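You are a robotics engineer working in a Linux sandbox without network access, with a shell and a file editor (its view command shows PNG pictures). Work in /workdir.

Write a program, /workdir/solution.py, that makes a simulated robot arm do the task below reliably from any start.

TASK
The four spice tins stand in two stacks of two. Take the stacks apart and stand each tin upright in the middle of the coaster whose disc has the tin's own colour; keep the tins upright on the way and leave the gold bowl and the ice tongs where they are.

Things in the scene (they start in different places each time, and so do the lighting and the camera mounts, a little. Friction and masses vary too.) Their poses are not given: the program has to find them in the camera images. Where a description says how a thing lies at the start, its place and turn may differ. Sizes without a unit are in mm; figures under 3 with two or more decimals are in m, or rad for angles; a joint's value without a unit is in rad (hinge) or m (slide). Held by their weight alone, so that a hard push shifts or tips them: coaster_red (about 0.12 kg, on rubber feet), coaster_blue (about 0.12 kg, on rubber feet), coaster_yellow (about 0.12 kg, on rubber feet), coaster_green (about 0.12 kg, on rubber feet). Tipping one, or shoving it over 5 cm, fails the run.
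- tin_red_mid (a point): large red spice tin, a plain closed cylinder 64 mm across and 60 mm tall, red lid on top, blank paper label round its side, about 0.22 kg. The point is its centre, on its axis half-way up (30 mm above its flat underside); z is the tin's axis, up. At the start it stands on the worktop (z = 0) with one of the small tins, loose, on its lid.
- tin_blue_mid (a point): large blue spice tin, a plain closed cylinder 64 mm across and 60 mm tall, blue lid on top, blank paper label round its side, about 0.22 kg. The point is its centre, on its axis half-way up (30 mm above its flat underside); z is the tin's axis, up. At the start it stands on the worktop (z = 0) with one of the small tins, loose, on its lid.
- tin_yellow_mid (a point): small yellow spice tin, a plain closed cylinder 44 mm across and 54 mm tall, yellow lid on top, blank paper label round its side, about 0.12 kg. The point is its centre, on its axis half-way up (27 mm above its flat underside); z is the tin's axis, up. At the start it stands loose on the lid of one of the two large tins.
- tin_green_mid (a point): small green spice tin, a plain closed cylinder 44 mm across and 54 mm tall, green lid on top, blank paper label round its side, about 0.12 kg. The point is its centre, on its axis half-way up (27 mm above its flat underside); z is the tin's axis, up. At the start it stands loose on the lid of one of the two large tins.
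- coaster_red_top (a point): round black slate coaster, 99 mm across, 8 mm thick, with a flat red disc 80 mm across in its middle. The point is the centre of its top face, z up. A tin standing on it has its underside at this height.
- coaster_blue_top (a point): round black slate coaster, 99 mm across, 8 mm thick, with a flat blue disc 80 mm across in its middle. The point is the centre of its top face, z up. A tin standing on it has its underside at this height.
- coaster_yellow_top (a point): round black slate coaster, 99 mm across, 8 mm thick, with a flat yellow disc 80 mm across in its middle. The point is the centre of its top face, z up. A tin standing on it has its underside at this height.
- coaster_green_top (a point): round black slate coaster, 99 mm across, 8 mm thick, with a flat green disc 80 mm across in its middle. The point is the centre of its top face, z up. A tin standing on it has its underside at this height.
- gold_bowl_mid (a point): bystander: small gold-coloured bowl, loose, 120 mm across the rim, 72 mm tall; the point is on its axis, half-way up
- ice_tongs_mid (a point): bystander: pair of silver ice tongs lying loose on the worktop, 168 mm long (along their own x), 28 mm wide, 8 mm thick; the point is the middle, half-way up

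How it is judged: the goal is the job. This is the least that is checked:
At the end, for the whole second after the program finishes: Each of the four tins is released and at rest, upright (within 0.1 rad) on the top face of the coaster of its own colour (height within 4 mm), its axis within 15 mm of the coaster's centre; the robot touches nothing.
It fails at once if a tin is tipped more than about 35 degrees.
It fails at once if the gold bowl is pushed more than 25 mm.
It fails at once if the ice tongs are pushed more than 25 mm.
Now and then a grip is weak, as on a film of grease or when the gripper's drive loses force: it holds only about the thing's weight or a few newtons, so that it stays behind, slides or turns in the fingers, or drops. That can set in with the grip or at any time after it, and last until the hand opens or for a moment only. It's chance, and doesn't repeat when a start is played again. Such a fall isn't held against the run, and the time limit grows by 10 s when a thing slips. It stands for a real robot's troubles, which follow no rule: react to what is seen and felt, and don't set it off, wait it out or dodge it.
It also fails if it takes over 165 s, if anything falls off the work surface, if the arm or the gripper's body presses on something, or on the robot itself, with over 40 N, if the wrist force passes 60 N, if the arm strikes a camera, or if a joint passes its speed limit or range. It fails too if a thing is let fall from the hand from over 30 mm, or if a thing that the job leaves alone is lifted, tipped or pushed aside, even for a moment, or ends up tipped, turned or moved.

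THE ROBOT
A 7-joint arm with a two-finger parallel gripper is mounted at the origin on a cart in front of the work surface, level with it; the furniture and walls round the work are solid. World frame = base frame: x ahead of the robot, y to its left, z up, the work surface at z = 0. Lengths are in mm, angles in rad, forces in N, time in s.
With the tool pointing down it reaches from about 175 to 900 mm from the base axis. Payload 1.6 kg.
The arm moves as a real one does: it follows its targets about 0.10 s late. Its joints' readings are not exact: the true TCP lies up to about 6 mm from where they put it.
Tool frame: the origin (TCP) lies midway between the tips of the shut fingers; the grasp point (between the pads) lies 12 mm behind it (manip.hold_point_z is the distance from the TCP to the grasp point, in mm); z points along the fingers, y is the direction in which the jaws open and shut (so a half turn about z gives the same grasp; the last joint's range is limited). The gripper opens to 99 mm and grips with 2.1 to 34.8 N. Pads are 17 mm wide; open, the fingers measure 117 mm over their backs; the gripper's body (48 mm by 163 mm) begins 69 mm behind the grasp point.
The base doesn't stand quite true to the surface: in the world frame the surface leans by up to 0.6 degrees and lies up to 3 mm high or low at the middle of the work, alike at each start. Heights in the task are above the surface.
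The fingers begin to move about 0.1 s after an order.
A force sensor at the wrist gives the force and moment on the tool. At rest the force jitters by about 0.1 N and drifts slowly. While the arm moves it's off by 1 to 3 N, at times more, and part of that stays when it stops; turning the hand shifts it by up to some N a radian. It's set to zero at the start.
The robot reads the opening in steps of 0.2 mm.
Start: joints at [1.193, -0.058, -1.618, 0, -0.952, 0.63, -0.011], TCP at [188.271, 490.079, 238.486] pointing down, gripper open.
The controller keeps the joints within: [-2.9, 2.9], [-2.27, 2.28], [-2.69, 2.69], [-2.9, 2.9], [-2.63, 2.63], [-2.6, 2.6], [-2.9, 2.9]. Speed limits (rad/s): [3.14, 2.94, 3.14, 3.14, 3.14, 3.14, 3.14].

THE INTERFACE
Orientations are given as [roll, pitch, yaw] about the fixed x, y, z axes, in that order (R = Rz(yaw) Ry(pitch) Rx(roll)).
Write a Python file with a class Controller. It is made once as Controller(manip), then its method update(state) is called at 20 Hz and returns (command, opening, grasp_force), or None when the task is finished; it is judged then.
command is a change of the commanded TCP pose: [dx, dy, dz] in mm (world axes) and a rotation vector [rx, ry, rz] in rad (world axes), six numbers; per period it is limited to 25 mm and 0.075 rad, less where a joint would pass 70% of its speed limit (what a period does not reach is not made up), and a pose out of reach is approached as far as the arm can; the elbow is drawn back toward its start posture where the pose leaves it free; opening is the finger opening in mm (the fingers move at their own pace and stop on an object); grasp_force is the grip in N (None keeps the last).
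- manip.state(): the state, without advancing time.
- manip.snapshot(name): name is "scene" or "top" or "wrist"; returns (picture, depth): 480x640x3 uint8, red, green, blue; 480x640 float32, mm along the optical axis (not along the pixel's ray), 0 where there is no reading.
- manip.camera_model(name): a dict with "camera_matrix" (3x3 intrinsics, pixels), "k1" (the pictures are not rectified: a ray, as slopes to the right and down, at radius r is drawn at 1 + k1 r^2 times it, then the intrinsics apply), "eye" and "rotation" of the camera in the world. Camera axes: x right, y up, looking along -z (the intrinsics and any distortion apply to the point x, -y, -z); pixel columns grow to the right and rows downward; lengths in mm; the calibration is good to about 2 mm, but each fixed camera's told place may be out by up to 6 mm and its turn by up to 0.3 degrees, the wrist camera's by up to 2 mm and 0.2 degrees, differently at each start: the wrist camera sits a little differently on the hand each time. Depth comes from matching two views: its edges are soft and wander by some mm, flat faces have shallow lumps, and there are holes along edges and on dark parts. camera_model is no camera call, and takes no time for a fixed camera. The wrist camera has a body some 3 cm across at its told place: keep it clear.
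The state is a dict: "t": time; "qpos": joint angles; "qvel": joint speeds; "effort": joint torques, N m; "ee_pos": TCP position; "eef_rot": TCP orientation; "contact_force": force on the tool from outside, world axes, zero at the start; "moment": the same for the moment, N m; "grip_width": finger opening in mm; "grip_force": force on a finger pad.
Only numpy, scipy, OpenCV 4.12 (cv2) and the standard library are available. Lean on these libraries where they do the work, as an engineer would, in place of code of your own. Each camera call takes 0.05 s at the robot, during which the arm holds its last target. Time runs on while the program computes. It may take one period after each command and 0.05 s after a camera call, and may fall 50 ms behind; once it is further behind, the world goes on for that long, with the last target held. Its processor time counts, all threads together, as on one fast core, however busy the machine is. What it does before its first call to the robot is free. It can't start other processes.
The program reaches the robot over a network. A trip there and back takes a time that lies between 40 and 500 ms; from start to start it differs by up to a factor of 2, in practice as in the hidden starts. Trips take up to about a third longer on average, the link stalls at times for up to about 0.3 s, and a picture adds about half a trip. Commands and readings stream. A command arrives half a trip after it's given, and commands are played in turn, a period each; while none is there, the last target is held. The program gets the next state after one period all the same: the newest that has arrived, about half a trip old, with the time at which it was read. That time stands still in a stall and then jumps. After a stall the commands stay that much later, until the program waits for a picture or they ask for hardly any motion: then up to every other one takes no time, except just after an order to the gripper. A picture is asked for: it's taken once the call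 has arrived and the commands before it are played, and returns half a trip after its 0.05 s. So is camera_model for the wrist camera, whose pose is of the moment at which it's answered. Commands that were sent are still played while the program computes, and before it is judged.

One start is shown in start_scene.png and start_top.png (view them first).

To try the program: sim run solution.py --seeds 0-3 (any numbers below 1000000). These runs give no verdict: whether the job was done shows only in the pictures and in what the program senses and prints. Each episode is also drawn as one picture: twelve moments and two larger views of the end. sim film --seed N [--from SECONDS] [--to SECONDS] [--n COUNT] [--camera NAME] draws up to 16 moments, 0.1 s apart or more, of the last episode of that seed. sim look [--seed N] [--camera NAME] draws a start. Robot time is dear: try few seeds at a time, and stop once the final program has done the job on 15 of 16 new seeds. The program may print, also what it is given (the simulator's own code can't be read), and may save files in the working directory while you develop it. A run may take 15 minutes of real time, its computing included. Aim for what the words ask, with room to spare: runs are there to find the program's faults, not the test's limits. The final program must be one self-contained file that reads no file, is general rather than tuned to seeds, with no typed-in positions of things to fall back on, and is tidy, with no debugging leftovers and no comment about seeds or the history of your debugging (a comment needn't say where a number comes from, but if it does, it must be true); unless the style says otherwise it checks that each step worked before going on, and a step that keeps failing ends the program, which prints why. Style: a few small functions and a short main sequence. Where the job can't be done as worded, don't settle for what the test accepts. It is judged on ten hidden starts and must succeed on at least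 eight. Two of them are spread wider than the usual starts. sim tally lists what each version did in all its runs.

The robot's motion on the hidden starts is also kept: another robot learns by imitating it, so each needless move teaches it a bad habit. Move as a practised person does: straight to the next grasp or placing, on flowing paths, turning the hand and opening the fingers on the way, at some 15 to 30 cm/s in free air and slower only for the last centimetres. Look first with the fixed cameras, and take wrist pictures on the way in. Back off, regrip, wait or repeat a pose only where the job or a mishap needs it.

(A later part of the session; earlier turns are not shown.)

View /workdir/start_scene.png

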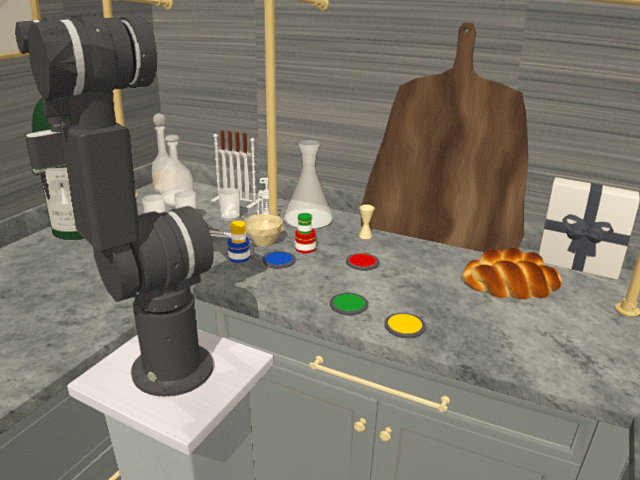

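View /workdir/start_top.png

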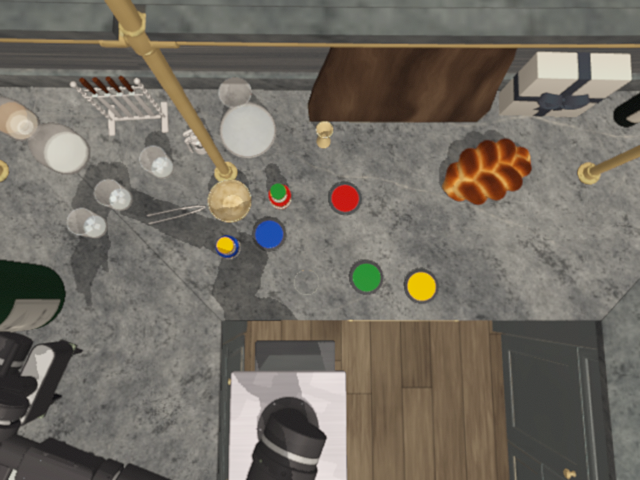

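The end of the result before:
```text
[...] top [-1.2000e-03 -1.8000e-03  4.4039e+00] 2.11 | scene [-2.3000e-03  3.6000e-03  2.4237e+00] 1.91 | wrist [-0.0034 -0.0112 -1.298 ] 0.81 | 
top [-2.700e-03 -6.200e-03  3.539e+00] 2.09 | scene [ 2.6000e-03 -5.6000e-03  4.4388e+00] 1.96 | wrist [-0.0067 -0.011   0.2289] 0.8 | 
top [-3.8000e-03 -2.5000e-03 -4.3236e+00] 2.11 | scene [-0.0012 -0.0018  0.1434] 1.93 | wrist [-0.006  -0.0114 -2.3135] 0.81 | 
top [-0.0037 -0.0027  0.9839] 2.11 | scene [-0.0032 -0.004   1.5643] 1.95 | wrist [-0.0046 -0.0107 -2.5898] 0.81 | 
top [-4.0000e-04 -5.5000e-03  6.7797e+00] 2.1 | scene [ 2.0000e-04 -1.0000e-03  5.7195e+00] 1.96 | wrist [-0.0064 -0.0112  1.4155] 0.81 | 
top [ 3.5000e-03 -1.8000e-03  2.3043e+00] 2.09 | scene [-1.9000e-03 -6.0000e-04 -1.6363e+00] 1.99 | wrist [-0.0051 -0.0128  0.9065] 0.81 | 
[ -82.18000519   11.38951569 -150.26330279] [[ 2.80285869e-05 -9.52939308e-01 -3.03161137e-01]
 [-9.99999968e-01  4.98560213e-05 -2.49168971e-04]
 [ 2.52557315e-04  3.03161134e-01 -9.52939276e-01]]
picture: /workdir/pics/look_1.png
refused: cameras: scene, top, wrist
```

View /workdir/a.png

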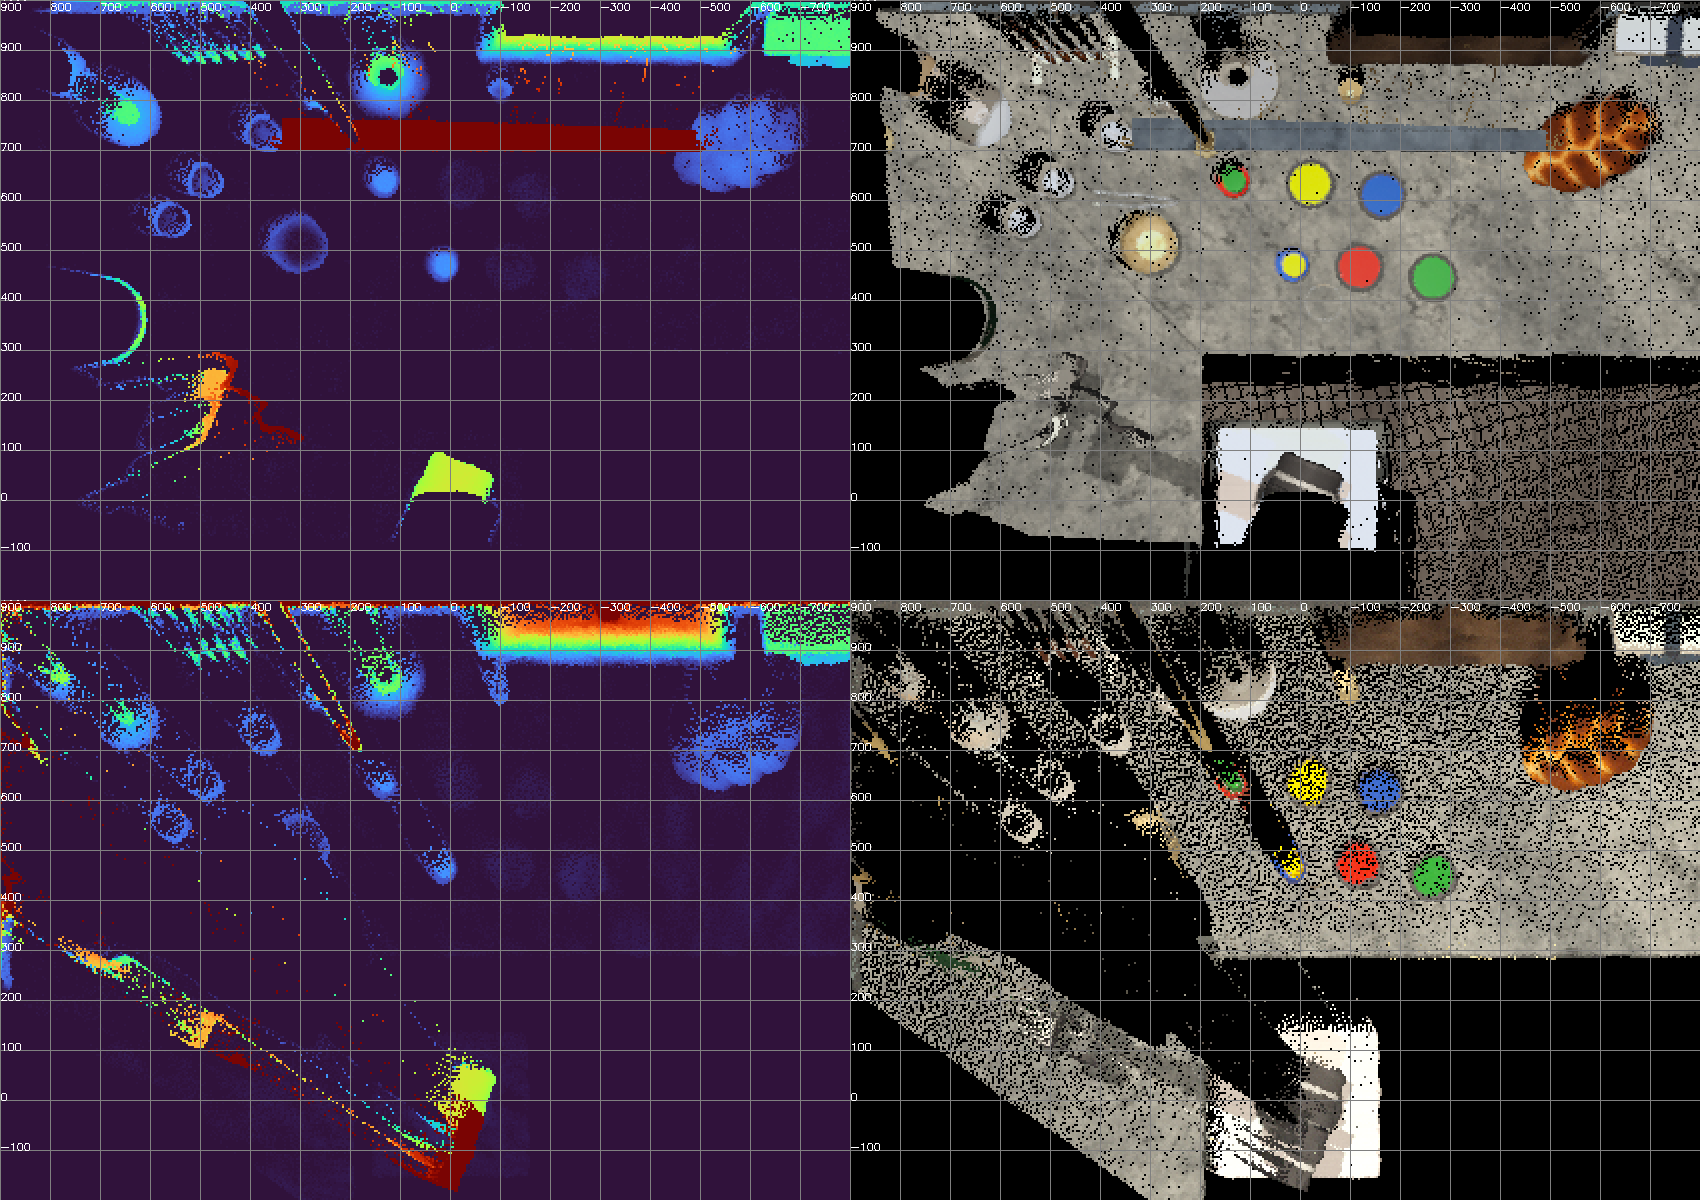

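```bash
cd /workdir; cat > probe.py <<'E'
import numpy as np, pickle
class Controller:
    def __init__(s, m):
        s.m=m; st=m.state(); s.p=np.r_[st['ee_pos'],st['eef_rot'][2]]; s.log=[]; s.pics=[]; s.o=99; s.g=s.run()
    def go(s,q,T):
        a=s.p.copy();n=int(T*20)
        for i in range(1,n+1):
            u=i/n;p=a+(np.array(q)-a)*(3*u*u-2*u**3);d=p-s.p;s.p=p
            yield [*d[:3],0,0,d[3]],s.o,18
    def snap(s):
        yield from s.go(s.p,.5)
        s.pics.append(({n:(s.m.snapshot(n),s.m.camera_model(n)) for n in('top','scene','wrist')},s.m.state()))
    def run(s):
        yield from s.go([470,20,160,-np.pi],3)
        yield from s.snap()
        s.o=70
        yield from s.go([560,-200,100,-np.pi-.34+1.57],2)
        yield from s.snap()
        s.o=99
        yield from s.go([640,-100,40,-np.pi-.15-1.57],3.5)
        yield from s.snap()
        pickle.dump((s.log,s.pics),open('data/probe.pkl','wb'))
    def update(s, st):
        s.log.append((st,s.p.copy(),s.o)); return next(s.g,None)
E
sim run probe.py --seeds 0; cat > v3.py <<'E'
import pickle,cv2,numpy as np
np.set_printoptions(precision=2,suppress=True,linewidth=200)
L,Pi=pickle.load(open('data/probe.pkl','rb'))
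cv2.imwrite('a.png',np.vstack([np.hstack([d[n][0][0] for n in d]) for d,_ in Pi])[...,::-1])
for s,p,o in L[:50:5]+L[50:90]+L[90::6]: print(round(s['t'],2),p,s['ee_pos']-p[:3],s['eef_rot'],s['qpos'],s['contact_force'],o,s['grip_width'])
E
python3 v3.py
```

View /workdir/a.png

```text
seed 0: ran (13.51 s)
  peaks (forces smoothed over 0.04 s; joint_speed as a share of its limit): {'wrist_N': 0.37, 'joint_speed': 0.43}
seed 0 drawn, picture: /workdir/pics/film_9_0.png
1 run
0.0 [188.09 489.7  238.03  -1.94] [0. 0. 0.] [ 3.14 -0.   -1.94] [ 1.19 -0.06 -1.62  0.   -0.95  0.63 -0.01] [0. 0. 0.] 99 99.012
0.19 [193.64 480.45 236.5   -1.96] [-5.35  9.04  1.68] [ 3.14 -0.   -1.94] [ 1.19 -0.06 -1.62  0.   -0.95  0.63 -0.01] [-0.4   0.44  0.19] 99 99.012
0.43 [208.97 454.9  232.25  -2.03] [-13.98  23.42   4.05] [ 3.14 -0.   -1.97] [ 1.17 -0.08 -1.64  0.   -0.96  0.62 -0.  ] [-0.32 -0.28  0.05] 99 99.012
0.69 [232.14 416.31 225.84  -2.13] [-21.24  35.97   6.3 ] [ 3.14 -0.   -2.03] [ 1.12 -0.12 -1.69  0.   -0.97  0.6   0.02] [-0.83  0.62 -0.05] 99 99.012
0.95 [261.18 367.92 217.8   -2.25] [-25.59  43.31   7.86] [ 3.14  0.   -2.14] [ 1.04 -0.19 -1.75  0.   -0.99  0.58  0.04] [-0.05 -0.82 -0.63] 99 99.012
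1.2 [294.13 313.02 208.68  -2.39] [-29.09  49.01   8.95] [ 3.14  0.   -2.27] [ 0.93 -0.25 -1.82  0.   -1.02  0.56  0.05] [ 1.97  0.78 -0.62] 99 99.012
1.44 [329.05 254.85 199.02  -2.54] [-31.99  53.75   9.86] [ 3.14  0.   -2.4 ] [ 0.79 -0.3  -1.88  0.   -1.03  0.53  0.05] [ 1.65 -1.64 -0.32] 99 99.012
1.7 [363.96 196.68 189.35  -2.69] [-30.84  51.75   9.62] [ 3.14  0.   -2.56] [ 0.63 -0.33 -1.92  0.   -1.04  0.51  0.04] [ 1.84 -0.95 -0.23] 99 99.012
1.95 [396.91 141.77 180.23  -2.83] [-29.58  48.46   9.34] [ 3.14  0.   -2.71] [ 0.46 -0.33 -1.94  0.   -1.03  0.5   0.03] [ 3.75 -1.25 -0.69] 99 99.012
2.21 [425.95  93.39 172.19  -2.95] [-25.74  40.62   7.31] [ 3.14 -0.   -2.85] [ 0.31 -0.3  -1.93  0.   -1.02  0.49  0.02] [ 0.68 -2.   -0.01] 99 99.012
2.45 [449.12  54.79 165.78  -3.05] [-21.56  33.54   6.03] [ 3.14 -0.   -2.97] [ 0.19 -0.26 -1.91  0.   -0.99  0.49  0.02] [ 2.54 -1.5  -0.47] 99 99.012
2.51 [452.87  48.53 164.74  -3.07] [-19.5   30.06   5.41] [ 3.14 -0.   -2.99] [ 0.17 -0.24 -1.91  0.   -0.99  0.49  0.02] [ 1.92 -3.22 -0.77] 99 99.012
2.56 [456.3   42.82 163.79  -3.08] [-18.19  27.91   5.01] [ 3.14 -0.   -3.01] [ 0.15 -0.23 -1.9   0.   -0.98  0.49  0.02] [ 2.8  -2.51  0.4 ] 99 99.012
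2.6 [459.38  37.69 162.94  -3.1 ] [-17.5   26.85   4.8 ] [ 3.14 -0.   -3.03] [ 0.13 -0.23 -1.9   0.   -0.98  0.49  0.02] [ 2.46 -3.33 -0.36] 99 99.012
2.65 [462.11  33.15 162.18  -3.11] [-15.95  24.39   4.35] [ 3.14 -0.   -3.05] [ 0.12 -0.22 -1.89  0.   -0.97  0.49  0.02] [ 3.2  -2.72 -0.22] 99 99.012
2.71 [464.45  29.24 161.54  -3.12] [-13.71  20.78   3.71] [ 3.14 -0.   -3.07] [ 0.1  -0.21 -1.89  0.   -0.97  0.49  0.02] [ 2.8  -2.24 -0.94] 99 99.012
2.75 [466.41  25.98 160.99  -3.13] [-12.66  19.16   3.45] [ 3.14 -0.   -3.08] [ 0.09 -0.2  -1.88  0.   -0.97  0.49  0.02] [ 3.16 -2.17 -0.84] 99 99.012
2.79 [467.96  23.41 160.57  -3.13] [-11.34  17.3    3.17] [ 3.14 -0.   -3.09] [ 0.08 -0.19 -1.88  0.   -0.96  0.49  0.02] [ 3.24 -2.54 -0.64] 99 99.012
2.85 [469.08  21.53 160.25  -3.14] [-8.78 13.68  2.6 ] [ 3.14 -0.   -3.1 ] [ 0.06 -0.18 -1.87  0.   -0.96  0.49  0.03] [ 3.09 -3.72  0.2 ] 99 99.012
2.88 [469.77  20.39 160.06  -3.14] [-7.62 12.06  2.33] [ 3.14 -0.   -3.11] [ 0.06 -0.18 -1.87  0.   -0.96  0.49  0.03] [ 3.23 -3.55  0.01] 99 99.012
2.96 [470.    20.   160.    -3.14] [-4.44  7.24  1.46] [ 3.14 -0.   -3.12] [ 0.05 -0.17 -1.86  0.   -0.95  0.49  0.03] [ 2.86 -2.88  0.22] 99 99.012
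3.01 [470.    20.   160.    -3.14] [-2.72  4.57  0.96] [ 3.14 -0.   -3.13] [ 0.04 -0.16 -1.86  0.   -0.95  0.5   0.03] [ 2.26 -3.71 -0.06] 99 99.012
3.06 [470.    20.   160.    -3.14] [-1.45  2.59  0.59] [ 3.14 -0.   -3.14] [ 0.04 -0.16 -1.86  0.   -0.95  0.5   0.03] [ 3.62 -3.03 -0.01] 99 99.012
3.1 [470.    20.   160.    -3.14] [-0.73  1.48  0.4 ] [ 3.14 -0.   -3.14] [ 0.03 -0.16 -1.86  0.   -0.95  0.5   0.03] [ 3.4  -2.62 -0.05] 99 99.012
3.16 [470.    20.   160.    -3.14] [-0.21  0.72  0.29] [ 3.14 -0.   -3.14] [ 0.03 -0.16 -1.86  0.   -0.95  0.5   0.03] [ 2.84 -3.33 -0.71] 99 99.012
3.21 [470.    20.   160.    -3.14] [-0.09  0.58  0.34] [ 3.14 -0.   -3.14] [ 0.03 -0.16 -1.86  0.   -0.95  0.5   0.03] [ 2.84 -3.22 -0.36] 99 99.012
3.25 [470.    20.   160.    -3.14] [-0.07  0.59  0.36] [ 3.14 -0.   -3.14] [ 0.03 -0.16 -1.86  0.   -0.95  0.5   0.03] [ 3.   -3.21 -0.04] 99 99.012
3.31 [470.    20.   160.    -3.14] [-0.05  0.59  0.38] [ 3.14 -0.   -3.14] [ 0.03 -0.16 -1.86  0.   -0.95  0.5   0.03] [ 2.95 -3.13 -0.36] 99 99.012
3.36 [470.    20.   160.    -3.14] [-0.02  0.59  0.41] [ 3.14 -0.   -3.14] [ 0.03 -0.16 -1.86  0.   -0.95  0.5   0.03] [ 2.75 -3.16 -0.24] 99 99.012
3.4 [470.    20.   160.    -3.14] [-0.    0.59  0.43] [ 3.14 -0.   -3.14] [ 0.03 -0.16 -1.86  0.   -0.95  0.5   0.03] [ 2.83 -3.11 -0.1 ] 99 99.012
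3.44 [470.    20.   160.    -3.14] [0.03 0.59 0.45] [ 3.14 -0.   -3.14] [ 0.03 -0.16 -1.86  0.   -0.95  0.5   0.03] [ 2.85 -3.02 -0.17] 99 99.012
4.24 [470.17  19.59 159.89  -3.14] [0.04 0.82 0.68] [3.14 0.   3.14] [ 0.03 -0.16 -1.86  0.   -0.95  0.5   0.03] [ 2.58 -2.92  0.14] 70 99.012
4.29 [470.65  18.41 159.56  -3.13] [-0.45  2.    0.97] [3.14 0.   3.14] [ 0.03 -0.16 -1.86  0.   -0.95  0.5   0.03] [ 2.55 -2.83 -0.29] 70 99.012
4.34 [471.44  16.47 159.04  -3.12] [-1.25  3.92  1.47] [3.14 0.   3.14] [ 0.03 -0.16 -1.86  0.   -0.95  0.5   0.03] [ 2.64 -2.9  -0.28] 70 99.012
4.4 [472.52  13.84 158.32  -3.11] [-2.25  6.37  2.14] [ 3.14  0.   -3.14] [ 0.03 -0.16 -1.86  0.   -0.95  0.5   0.03] [ 2.27 -2.68 -0.13] 70 98.566
4.45 [473.87  10.55 157.42  -3.09] [-3.37  9.14  2.94] [ 3.14  0.   -3.14] [ 0.03 -0.16 -1.86  0.   -0.95  0.5   0.02] [ 2.97 -2.45 -0.45] 70 91.65299999999999
4.49 [475.47   6.64 156.35  -3.07] [-4.58 12.14  3.83] [ 3.14  0.   -3.13] [ 0.03 -0.16 -1.86  0.   -0.95  0.5   0.02] [ 2.81 -2.26 -0.2 ] 70 82.287
4.55 [477.3    2.15 155.13  -3.04] [-5.53 14.47  4.57] [ 3.14  0.   -3.12] [ 0.02 -0.15 -1.85  0.   -0.94  0.5  -0.  ] [ 3.23 -1.85 -0.38] 70 73.59
4.6 [479.36  -2.88 153.76  -3.01] [-6.56 16.86  5.26] [ 3.14  0.   -3.1 ] [ 0.02 -0.15 -1.85  0.   -0.94  0.5  -0.02] [ 3.11 -2.12 -0.04] 70 71.36000000000001
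4.63 [481.62  -8.4  152.25  -2.98] [-7.99 20.25  6.19] [ 3.14 -0.   -3.09] [ 0.01 -0.15 -1.85  0.   -0.94  0.5  -0.04] [ 3.09 -2.17 -0.24] 70 70.691
4.7 [484.06 -14.38 150.62  -2.95] [-8.42 21.14  6.41] [ 3.14 -0.   -3.06] [ 0.   -0.14 -1.85  0.   -0.94  0.5  -0.08] [ 2.4  -2.95  0.38] 70 70.245
4.73 [486.68 -20.76 148.88  -2.91] [-9.83 24.59  7.33] [ 3.14 -0.   -3.05] [-0.   -0.14 -1.85  0.   -0.94  0.5  -0.1 ] [ 3.21 -2.88  0.39] 70 70.022
4.79 [489.44 -27.52 147.04  -2.88] [-10.27  25.63   7.59] [ 3.14 -0.   -3.01] [-0.02 -0.13 -1.84  0.   -0.93  0.5  -0.14] [ 2.25 -2.4  -0.55] 70 70.022
4.83 [492.34 -34.61 145.11  -2.84] [-11.33  28.21   8.28] [ 3.14 -0.   -2.99] [-0.03 -0.12 -1.84  0.   -0.93  0.49 -0.18] [ 2.74 -2.3  -0.48] 70 70.022
4.89 [495.36 -41.98 143.09  -2.8 ] [-11.55  28.74   8.41] [ 3.14 -0.   -2.95] [-0.04 -0.11 -1.84  0.   -0.92  0.49 -0.23] [ 2.86 -2.14  0.18] 70 70.022
4.94 [498.48 -49.61 141.02  -2.75] [-12.09  30.04   8.76] [ 3.14 -0.   -2.92] [-0.05 -0.11 -1.83  0.   -0.92  0.49 -0.28] [ 3.14 -1.78  0.65] 70 70.022
4.99 [501.68 -57.44 138.88  -2.71] [-12.56  31.16   9.05] [ 3.14 -0.   -2.88] [-0.07 -0.1  -1.83  0.   -0.92  0.49 -0.33] [ 3.61 -1.8   0.16] 70 70.022
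5.03 [504.95 -65.44 136.7   -2.66] [-13.45  33.31   9.63] [ 3.14 -0.   -2.85] [-0.08 -0.09 -1.82  0.   -0.91  0.49 -0.37] [ 3.08 -2.09 -0.52] 70 70.022
5.1 [508.27 -73.56 134.49  -2.62] [-12.77  31.66   9.16] [ 3.14 -0.   -2.79] [-0.1  -0.07 -1.82  0.   -0.91  0.49 -0.45] [ 1.13 -1.37 -1.15] 70 70.022
5.15 [511.63 -81.76 132.25  -2.57] [-12.96  32.23   9.29] [ 3.14 -0.   -2.75] [-0.11 -0.06 -1.81  0.   -0.9   0.49 -0.5 ] [ 0.19 -1.98 -1.11] 70 70.022
5.18 [515.   -90.   130.    -2.53] [-14.15  35.26  10.11] [ 3.14 -0.   -2.72] [-0.12 -0.05 -1.8   0.   -0.9   0.49 -0.54] [ 2.03 -3.05 -0.84] 70 70.022
5.49 [ 534.64 -138.02  116.91   -2.26] [-13.17  32.97   9.3 ] [ 3.14 -0.   -2.44] [-0.21  0.03 -1.75  0.   -0.86  0.5  -0.91] [ 1.31 -1.47  0.76] 70 70.022
5.78 [ 550.64 -177.12  106.24   -2.04] [-11.35  28.21   7.75] [ 3.14 -0.   -2.2 ] [-0.28  0.11 -1.69  0.   -0.83  0.51 -1.22] [ 0.98 -1.18  0.1 ] 70 70.022
6.08 [ 559.35 -198.4   100.44   -1.92] [-5.69 14.08  3.59] [ 3.14 -0.   -2.  ] [-0.33  0.18 -1.64  0.   -0.8   0.52 -1.47] [0.03 0.65 0.04] 70 70.022
6.39 [ 560.   -200.    100.     -1.91] [-0.14  0.42 -0.24] [ 3.14  0.   -1.92] [-0.35  0.21 -1.61  0.   -0.79  0.52 -1.58] [ 0.01 -0.33 -0.12] 70 70.022
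6.69 [ 560.   -200.    100.     -1.91] [0.13 0.25 0.58] [-3.14  0.   -1.91] [-0.35  0.21 -1.61  0.   -0.79  0.52 -1.58] [-0.3   0.32  0.08] 70 70.022
7.75 [ 561.66 -197.92   98.75   -1.97] [-1.2  -1.35  1.55] [-3.14 -0.   -1.92] [-0.35  0.21 -1.61 -0.   -0.79  0.52 -1.57] [-0.36  0.34 -0.26] 99 88.53099999999999
8.04 [ 566.25 -192.19   95.31   -2.14] [-3.64 -3.65  2.89] [ 3.14 -0.   -2.02] [-0.34  0.22 -1.61 -0.   -0.79  0.52 -1.47] [ 0.13  0.38 -0.31] 99 99.012
8.33 [ 573.15 -183.56   90.14   -2.4 ] [-5.56 -6.03  4.31] [ 3.14 -0.   -2.2 ] [-0.33  0.23 -1.61 -0.   -0.79  0.52 -1.27] [ 0.97 -1.61  0.49] 99 99.012
8.64 [ 581.76 -172.8    83.68   -2.71] [-6.59 -7.33  5.09] [ 3.14 -0.   -2.48] [-0.31  0.24 -1.6  -0.   -0.78  0.52 -0.97] [ 1.48 -1.98 -0.16] 99 99.012
8.95 [ 591.49 -160.64   76.38   -3.07] [-7.07 -7.92  5.42] [ 3.14 -0.   -2.82] [-0.29  0.27 -1.59 -0.   -0.77  0.52 -0.61] [ 0.87 -2.78 -0.53] 99 99.012
9.23 [ 601.71 -147.86   68.71   -3.45] [-7.94 -8.99  6.03] [ 3.14 -0.    3.11] [-0.27  0.29 -1.58 -0.   -0.76  0.51 -0.24] [ 2.67 -2.85 -0.63] 99 99.012
9.55 [ 611.84 -135.2    61.12   -3.82] [-7.26 -8.12  5.47] [-3.14 -0.    2.72] [-0.24  0.31 -1.57 -0.   -0.75  0.51  0.18] [ 2.95 -4.43 -0.54] 99 99.012
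9.84 [ 621.26 -123.42   54.05   -4.17] [-7.25 -8.13  5.48] [-3.14 -0.    2.37] [-0.22  0.34 -1.55 -0.   -0.74  0.51  0.55] [ 2.22 -5.51  0.59] 99 99.012
10.14 [ 629.37 -113.29   47.97   -4.47] [-6.2  -6.83  4.62] [-3.14 -0.    2.03] [-0.2   0.36 -1.54 -0.   -0.73  0.51  0.91] [ 1.54 -6.   -0.99] 99 99.012
10.44 [ 635.57 -105.54   43.32   -4.7 ] [-4.59 -5.01  3.48] [-3.14 -0.    1.75] [-0.18  0.38 -1.52 -0.   -0.73  0.51  1.21] [ 0.08 -6.06 -0.02] 99 99.012
10.74 [ 639.25 -100.94   40.57   -4.83] [-2.56 -2.61  2.  ] [-3.14 -0.    1.54] [-0.17  0.4  -1.51 -0.   -0.72  0.51  1.43] [ 0.04 -7.77  0.08] 99 99.012
11.05 [ 640.   -100.     40.     -4.86] [-0.34  0.15  0.33] [-3.14  0.    1.43] [-0.16  0.4  -1.51 -0.   -0.72  0.51  1.54] [-0.2  -7.32 -0.17] 99 99.012
11.34 [ 640.   -100.     40.     -4.86] [0.08 0.4  0.33] [-3.14  0.    1.42] [-0.16  0.4  -1.51 -0.   -0.72  0.51  1.56] [-1.09 -7.34 -0.59] 99 99.012
```

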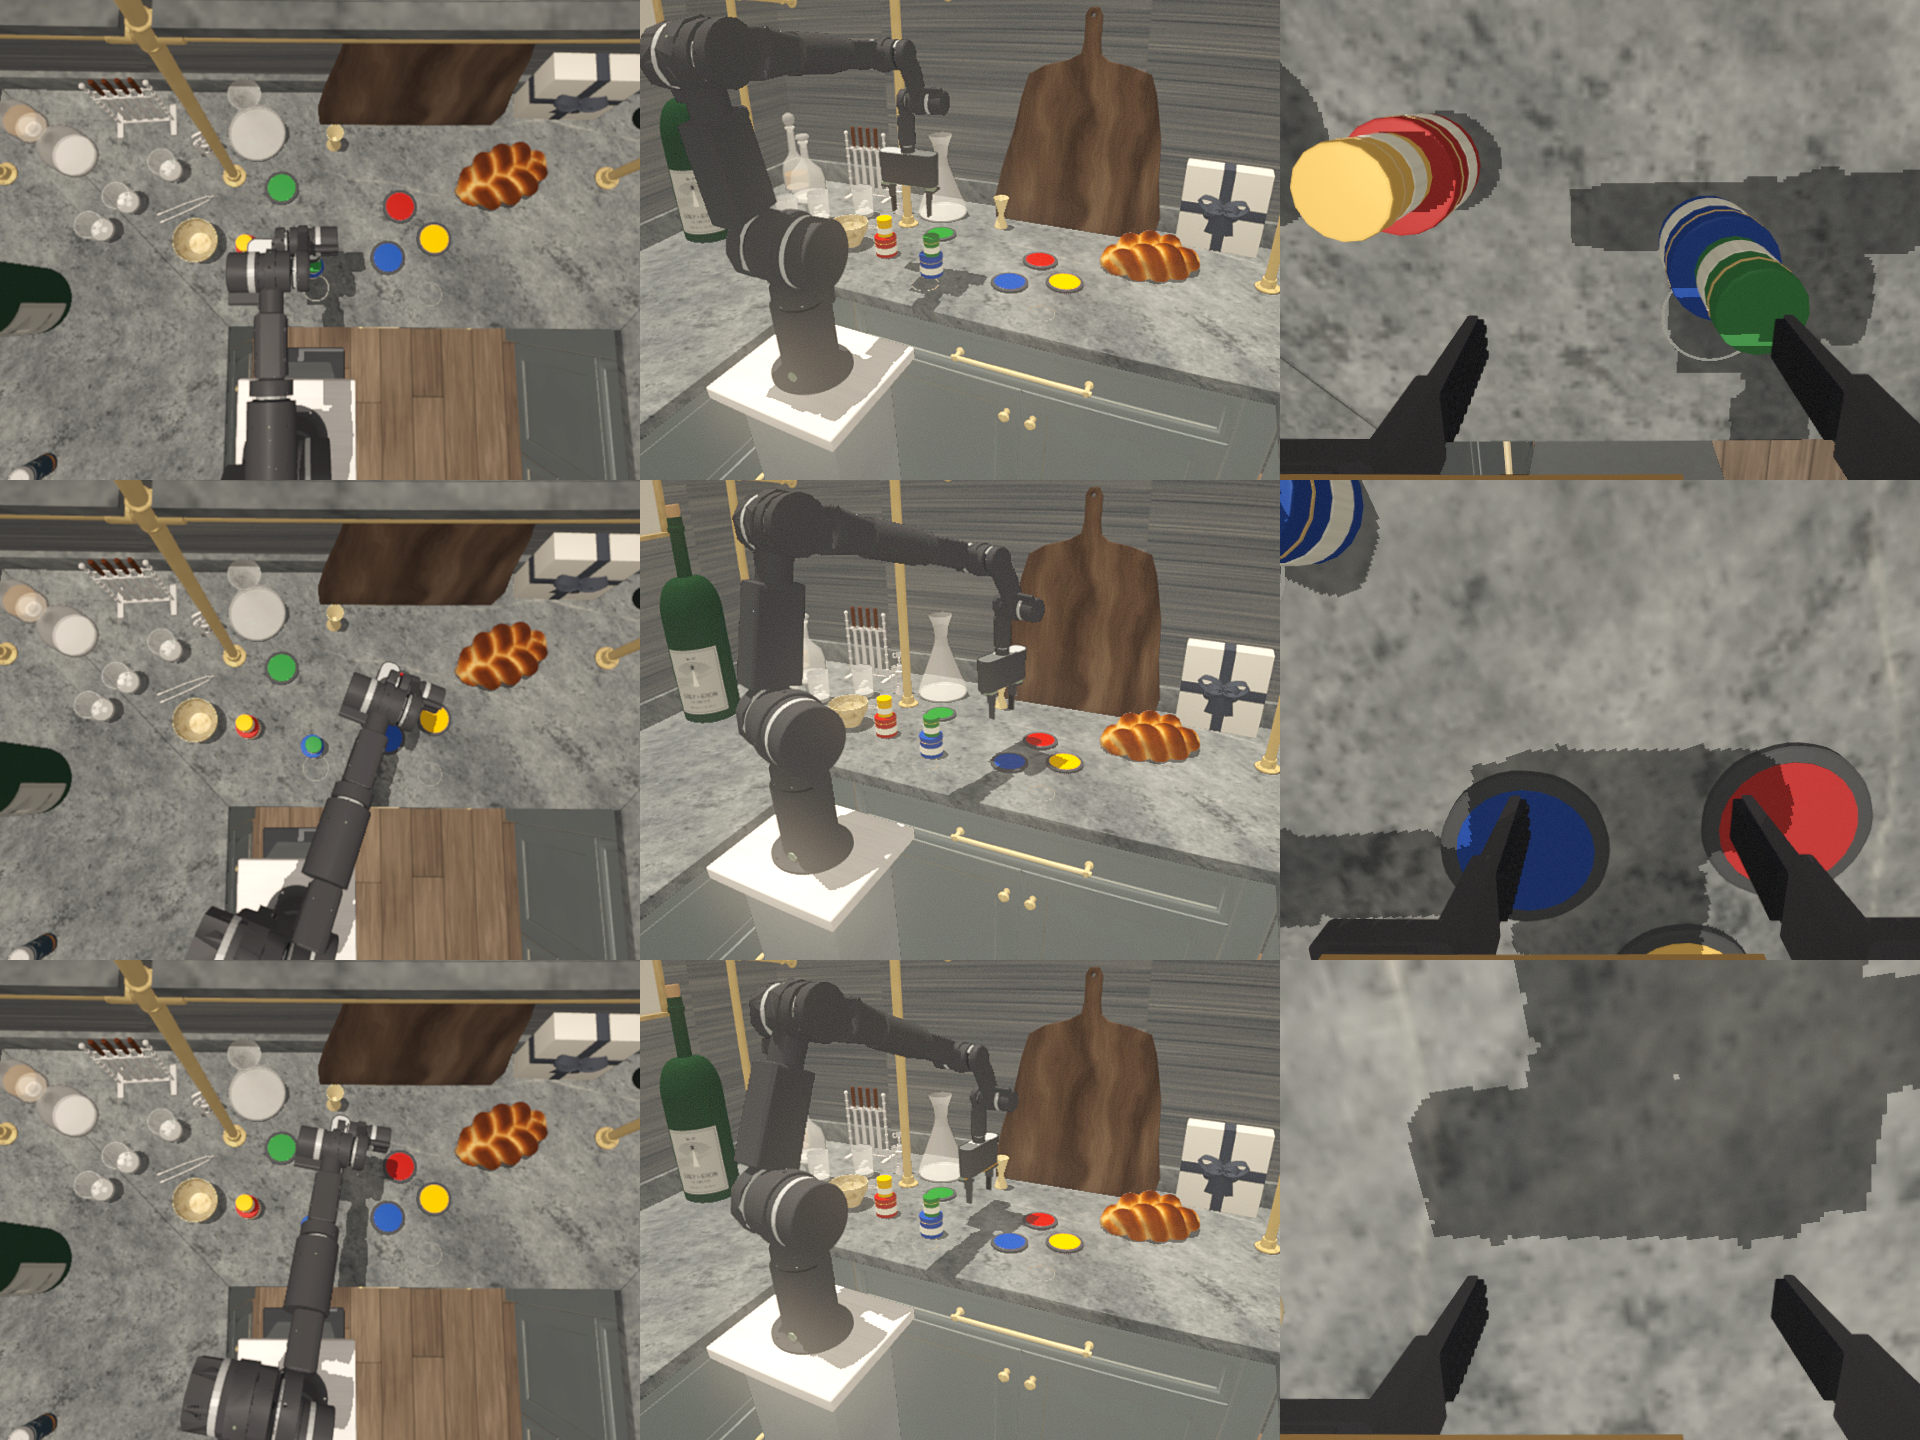

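```bash
cd /workdir; cat > v4.py <<'E'
import pickle,cv2,numpy as np
from scipy.spatial.transform import Rotation as Ro
np.set_printoptions(precision=1,suppress=True,linewidth=200)
exec(open('v2.py').read().split('out=[]')[0])
L,Pi=pickle.load(open('data/probe.pkl','rb'))
rows=[]
for d,s in Pi:
  Q=[];C=[]
  for n,col in(('top',(0,0,255)),('scene',(0,255,0)),('wrist',(255,255,0))):
    P,ok,im=cloud(d[n]);z=d[n][0][1]
    ok&=(cv2.dilate(z,np.ones((3,3)))-cv2.erode(z,np.ones((3,3))))<25
    Q.append(P[ok]-s['ee_pos']);C.append(np.tile(col,(ok.sum(),1)))
  Q=np.vstack(Q);C=np.vstack(C);a=np.arctan2(s['ee_pos'][1],s['ee_pos'][0]);Q=Ro.from_euler('z',-a).apply(Q)
  k=(Q[:,0]>-250)&(Q[:,0]<110)&(abs(Q[:,1])<150)&(Q[:,2]>-10)&(Q[:,2]<590);Q=Q[k];C=C[k]
  ims=[]
  for i,j,o in((0,2,590),(1,2,590),(1,0,200)):
    I=np.zeros((600,500,3),'u1')
    for g in range(0,500,50):I[:,g]=60;cv2.putText(I,str(g-250),(g,10),0,.35,(255,255,255))
    for v in range(-400,600,50):
      if 0<=o-v<600:I[o-v]=60;cv2.putText(I,str(v),(0,o-v),0,.35,(255,255,255))
    I[(o-Q[:,j]).astype(int),(Q[:,i]+250).astype(int)]=C;ims.append(I)
  rows.append(np.hstack(ims))
  P,ok,im=cloud(d['wrist']);Q=P[ok&(abs(P[...,2])<7)]
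  for t in(4,2,2):
      A=np.c_[Q[:,:2]-s['ee_pos'][:2],np.ones(len(Q))];p=np.linalg.lstsq(A,Q[:,2],rcond=None)[0];e=A@p-Q[:,2];Q=Q[abs(e)<t]
  print(p*[1000,1000,1],e.std())
  T=Ro.from_euler('xyz',s['eef_rot']).inv().apply(P[ok]-s['ee_pos'])
  for sg in(1,-1):
    F=T[(T[:,2]<8)&(T[:,2]>-15)&(T[:,1]*sg>0)&(abs(T[:,0])<20)&(abs(T[:,1])<70)];print(s['grip_width'],np.percentile(F,[2,50,98],axis=0).T.ravel())
cv2.imwrite('a.png',np.vstack(rows))
for d in D:
 for n in('top','scene'):
  P,ok,im=cloud(d[n]);P=P[ok];F=P[(np.hypot(P[:,0]-712,P[:,1]-192)<35)&(P[:,2]>150)&(P[:,2]<600)];print(n,np.percentile(F[:,:2],[3,50,97],axis=0).T.ravel(),end='')
  if n=='top':print(np.percentile(P[(P[:,0]>600)&(P[:,0]<750)&(abs(P[:,1])<150)&(P[:,2]>400),2],[1,50]),end='')
 print()
E
python3 v4.py
```

View /workdir/a.png

```text
[-11.6  -0.3   0.5] 0.7088269965778796
99.012 [ -7.6  -5.3  12.5  49.5  51.3  61.8 -14.8  -9.8   3.5]
99.012 [ -7.8  -4.1  11.3 -61.2 -49.4 -48.4 -14.8  -9.1   5.9]
[-13.6  -1.1  -0.4] 0.6702258551300055
70.022 [ -7.7  -6.1  13.8  34.7  37.5  47.5 -14.9  -9.5   4.2]
70.022 [ -7.8  -5.1  14.6 -54.4 -36.1 -34.2 -14.8  -9.    4.3]
[-6.6 -0.7 -1.1] 0.629265717688834
99.012 [ -7.5  -4.8  12.5  49.5  51.2  60.8 -14.8  -9.    5.6]
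99.012 [ -7.7  -4.3  13.8 -62.  -49.9 -48.6 -14.9  -8.9   5.2]
top [713.3 718.  737.1 174.9 181.8 199.8][743.  794.6]scene [711.4 720.8 740.8 173.7 181.  200.9]
top [706.  710.2 728.  181.9 188.5 208.9][735.7 790.3]scene [706.3 715.7 738.8 174.5 182.7 201.7]
top [711.3 716.8 734.5 174.7 181.8 201.6][739.8 797.2]scene [703.5 712.3 740.1 179.6 187.8 209.1]
top [708.8 712.9 732.4 170.7 178.3 196.2][738.9 795.1]scene [699.4 708.1 738.2 174.8 184.1 205.6]
top [706.2 710.6 730.5 175.4 183.  201.5][734.8 787.4]scene [703.2 712.6 737.  182.1 190.5 211.4]
top [709.1 713.  731.2 174.5 181.5 200.9][738.  790.6]scene [706.1 714.6 738.  179.2 187.9 208.2]
top [706.7 711.  732.2 174.5 181.1 202.4][744.3 797.4]scene [708.6 717.7 738.8 181.  188.9 208.6]
top [708.2 712.7 731.4 176.2 182.9 200.9][734.8 795.1]scene [709.  718.  739.5 176.2 185.1 205.1]
```

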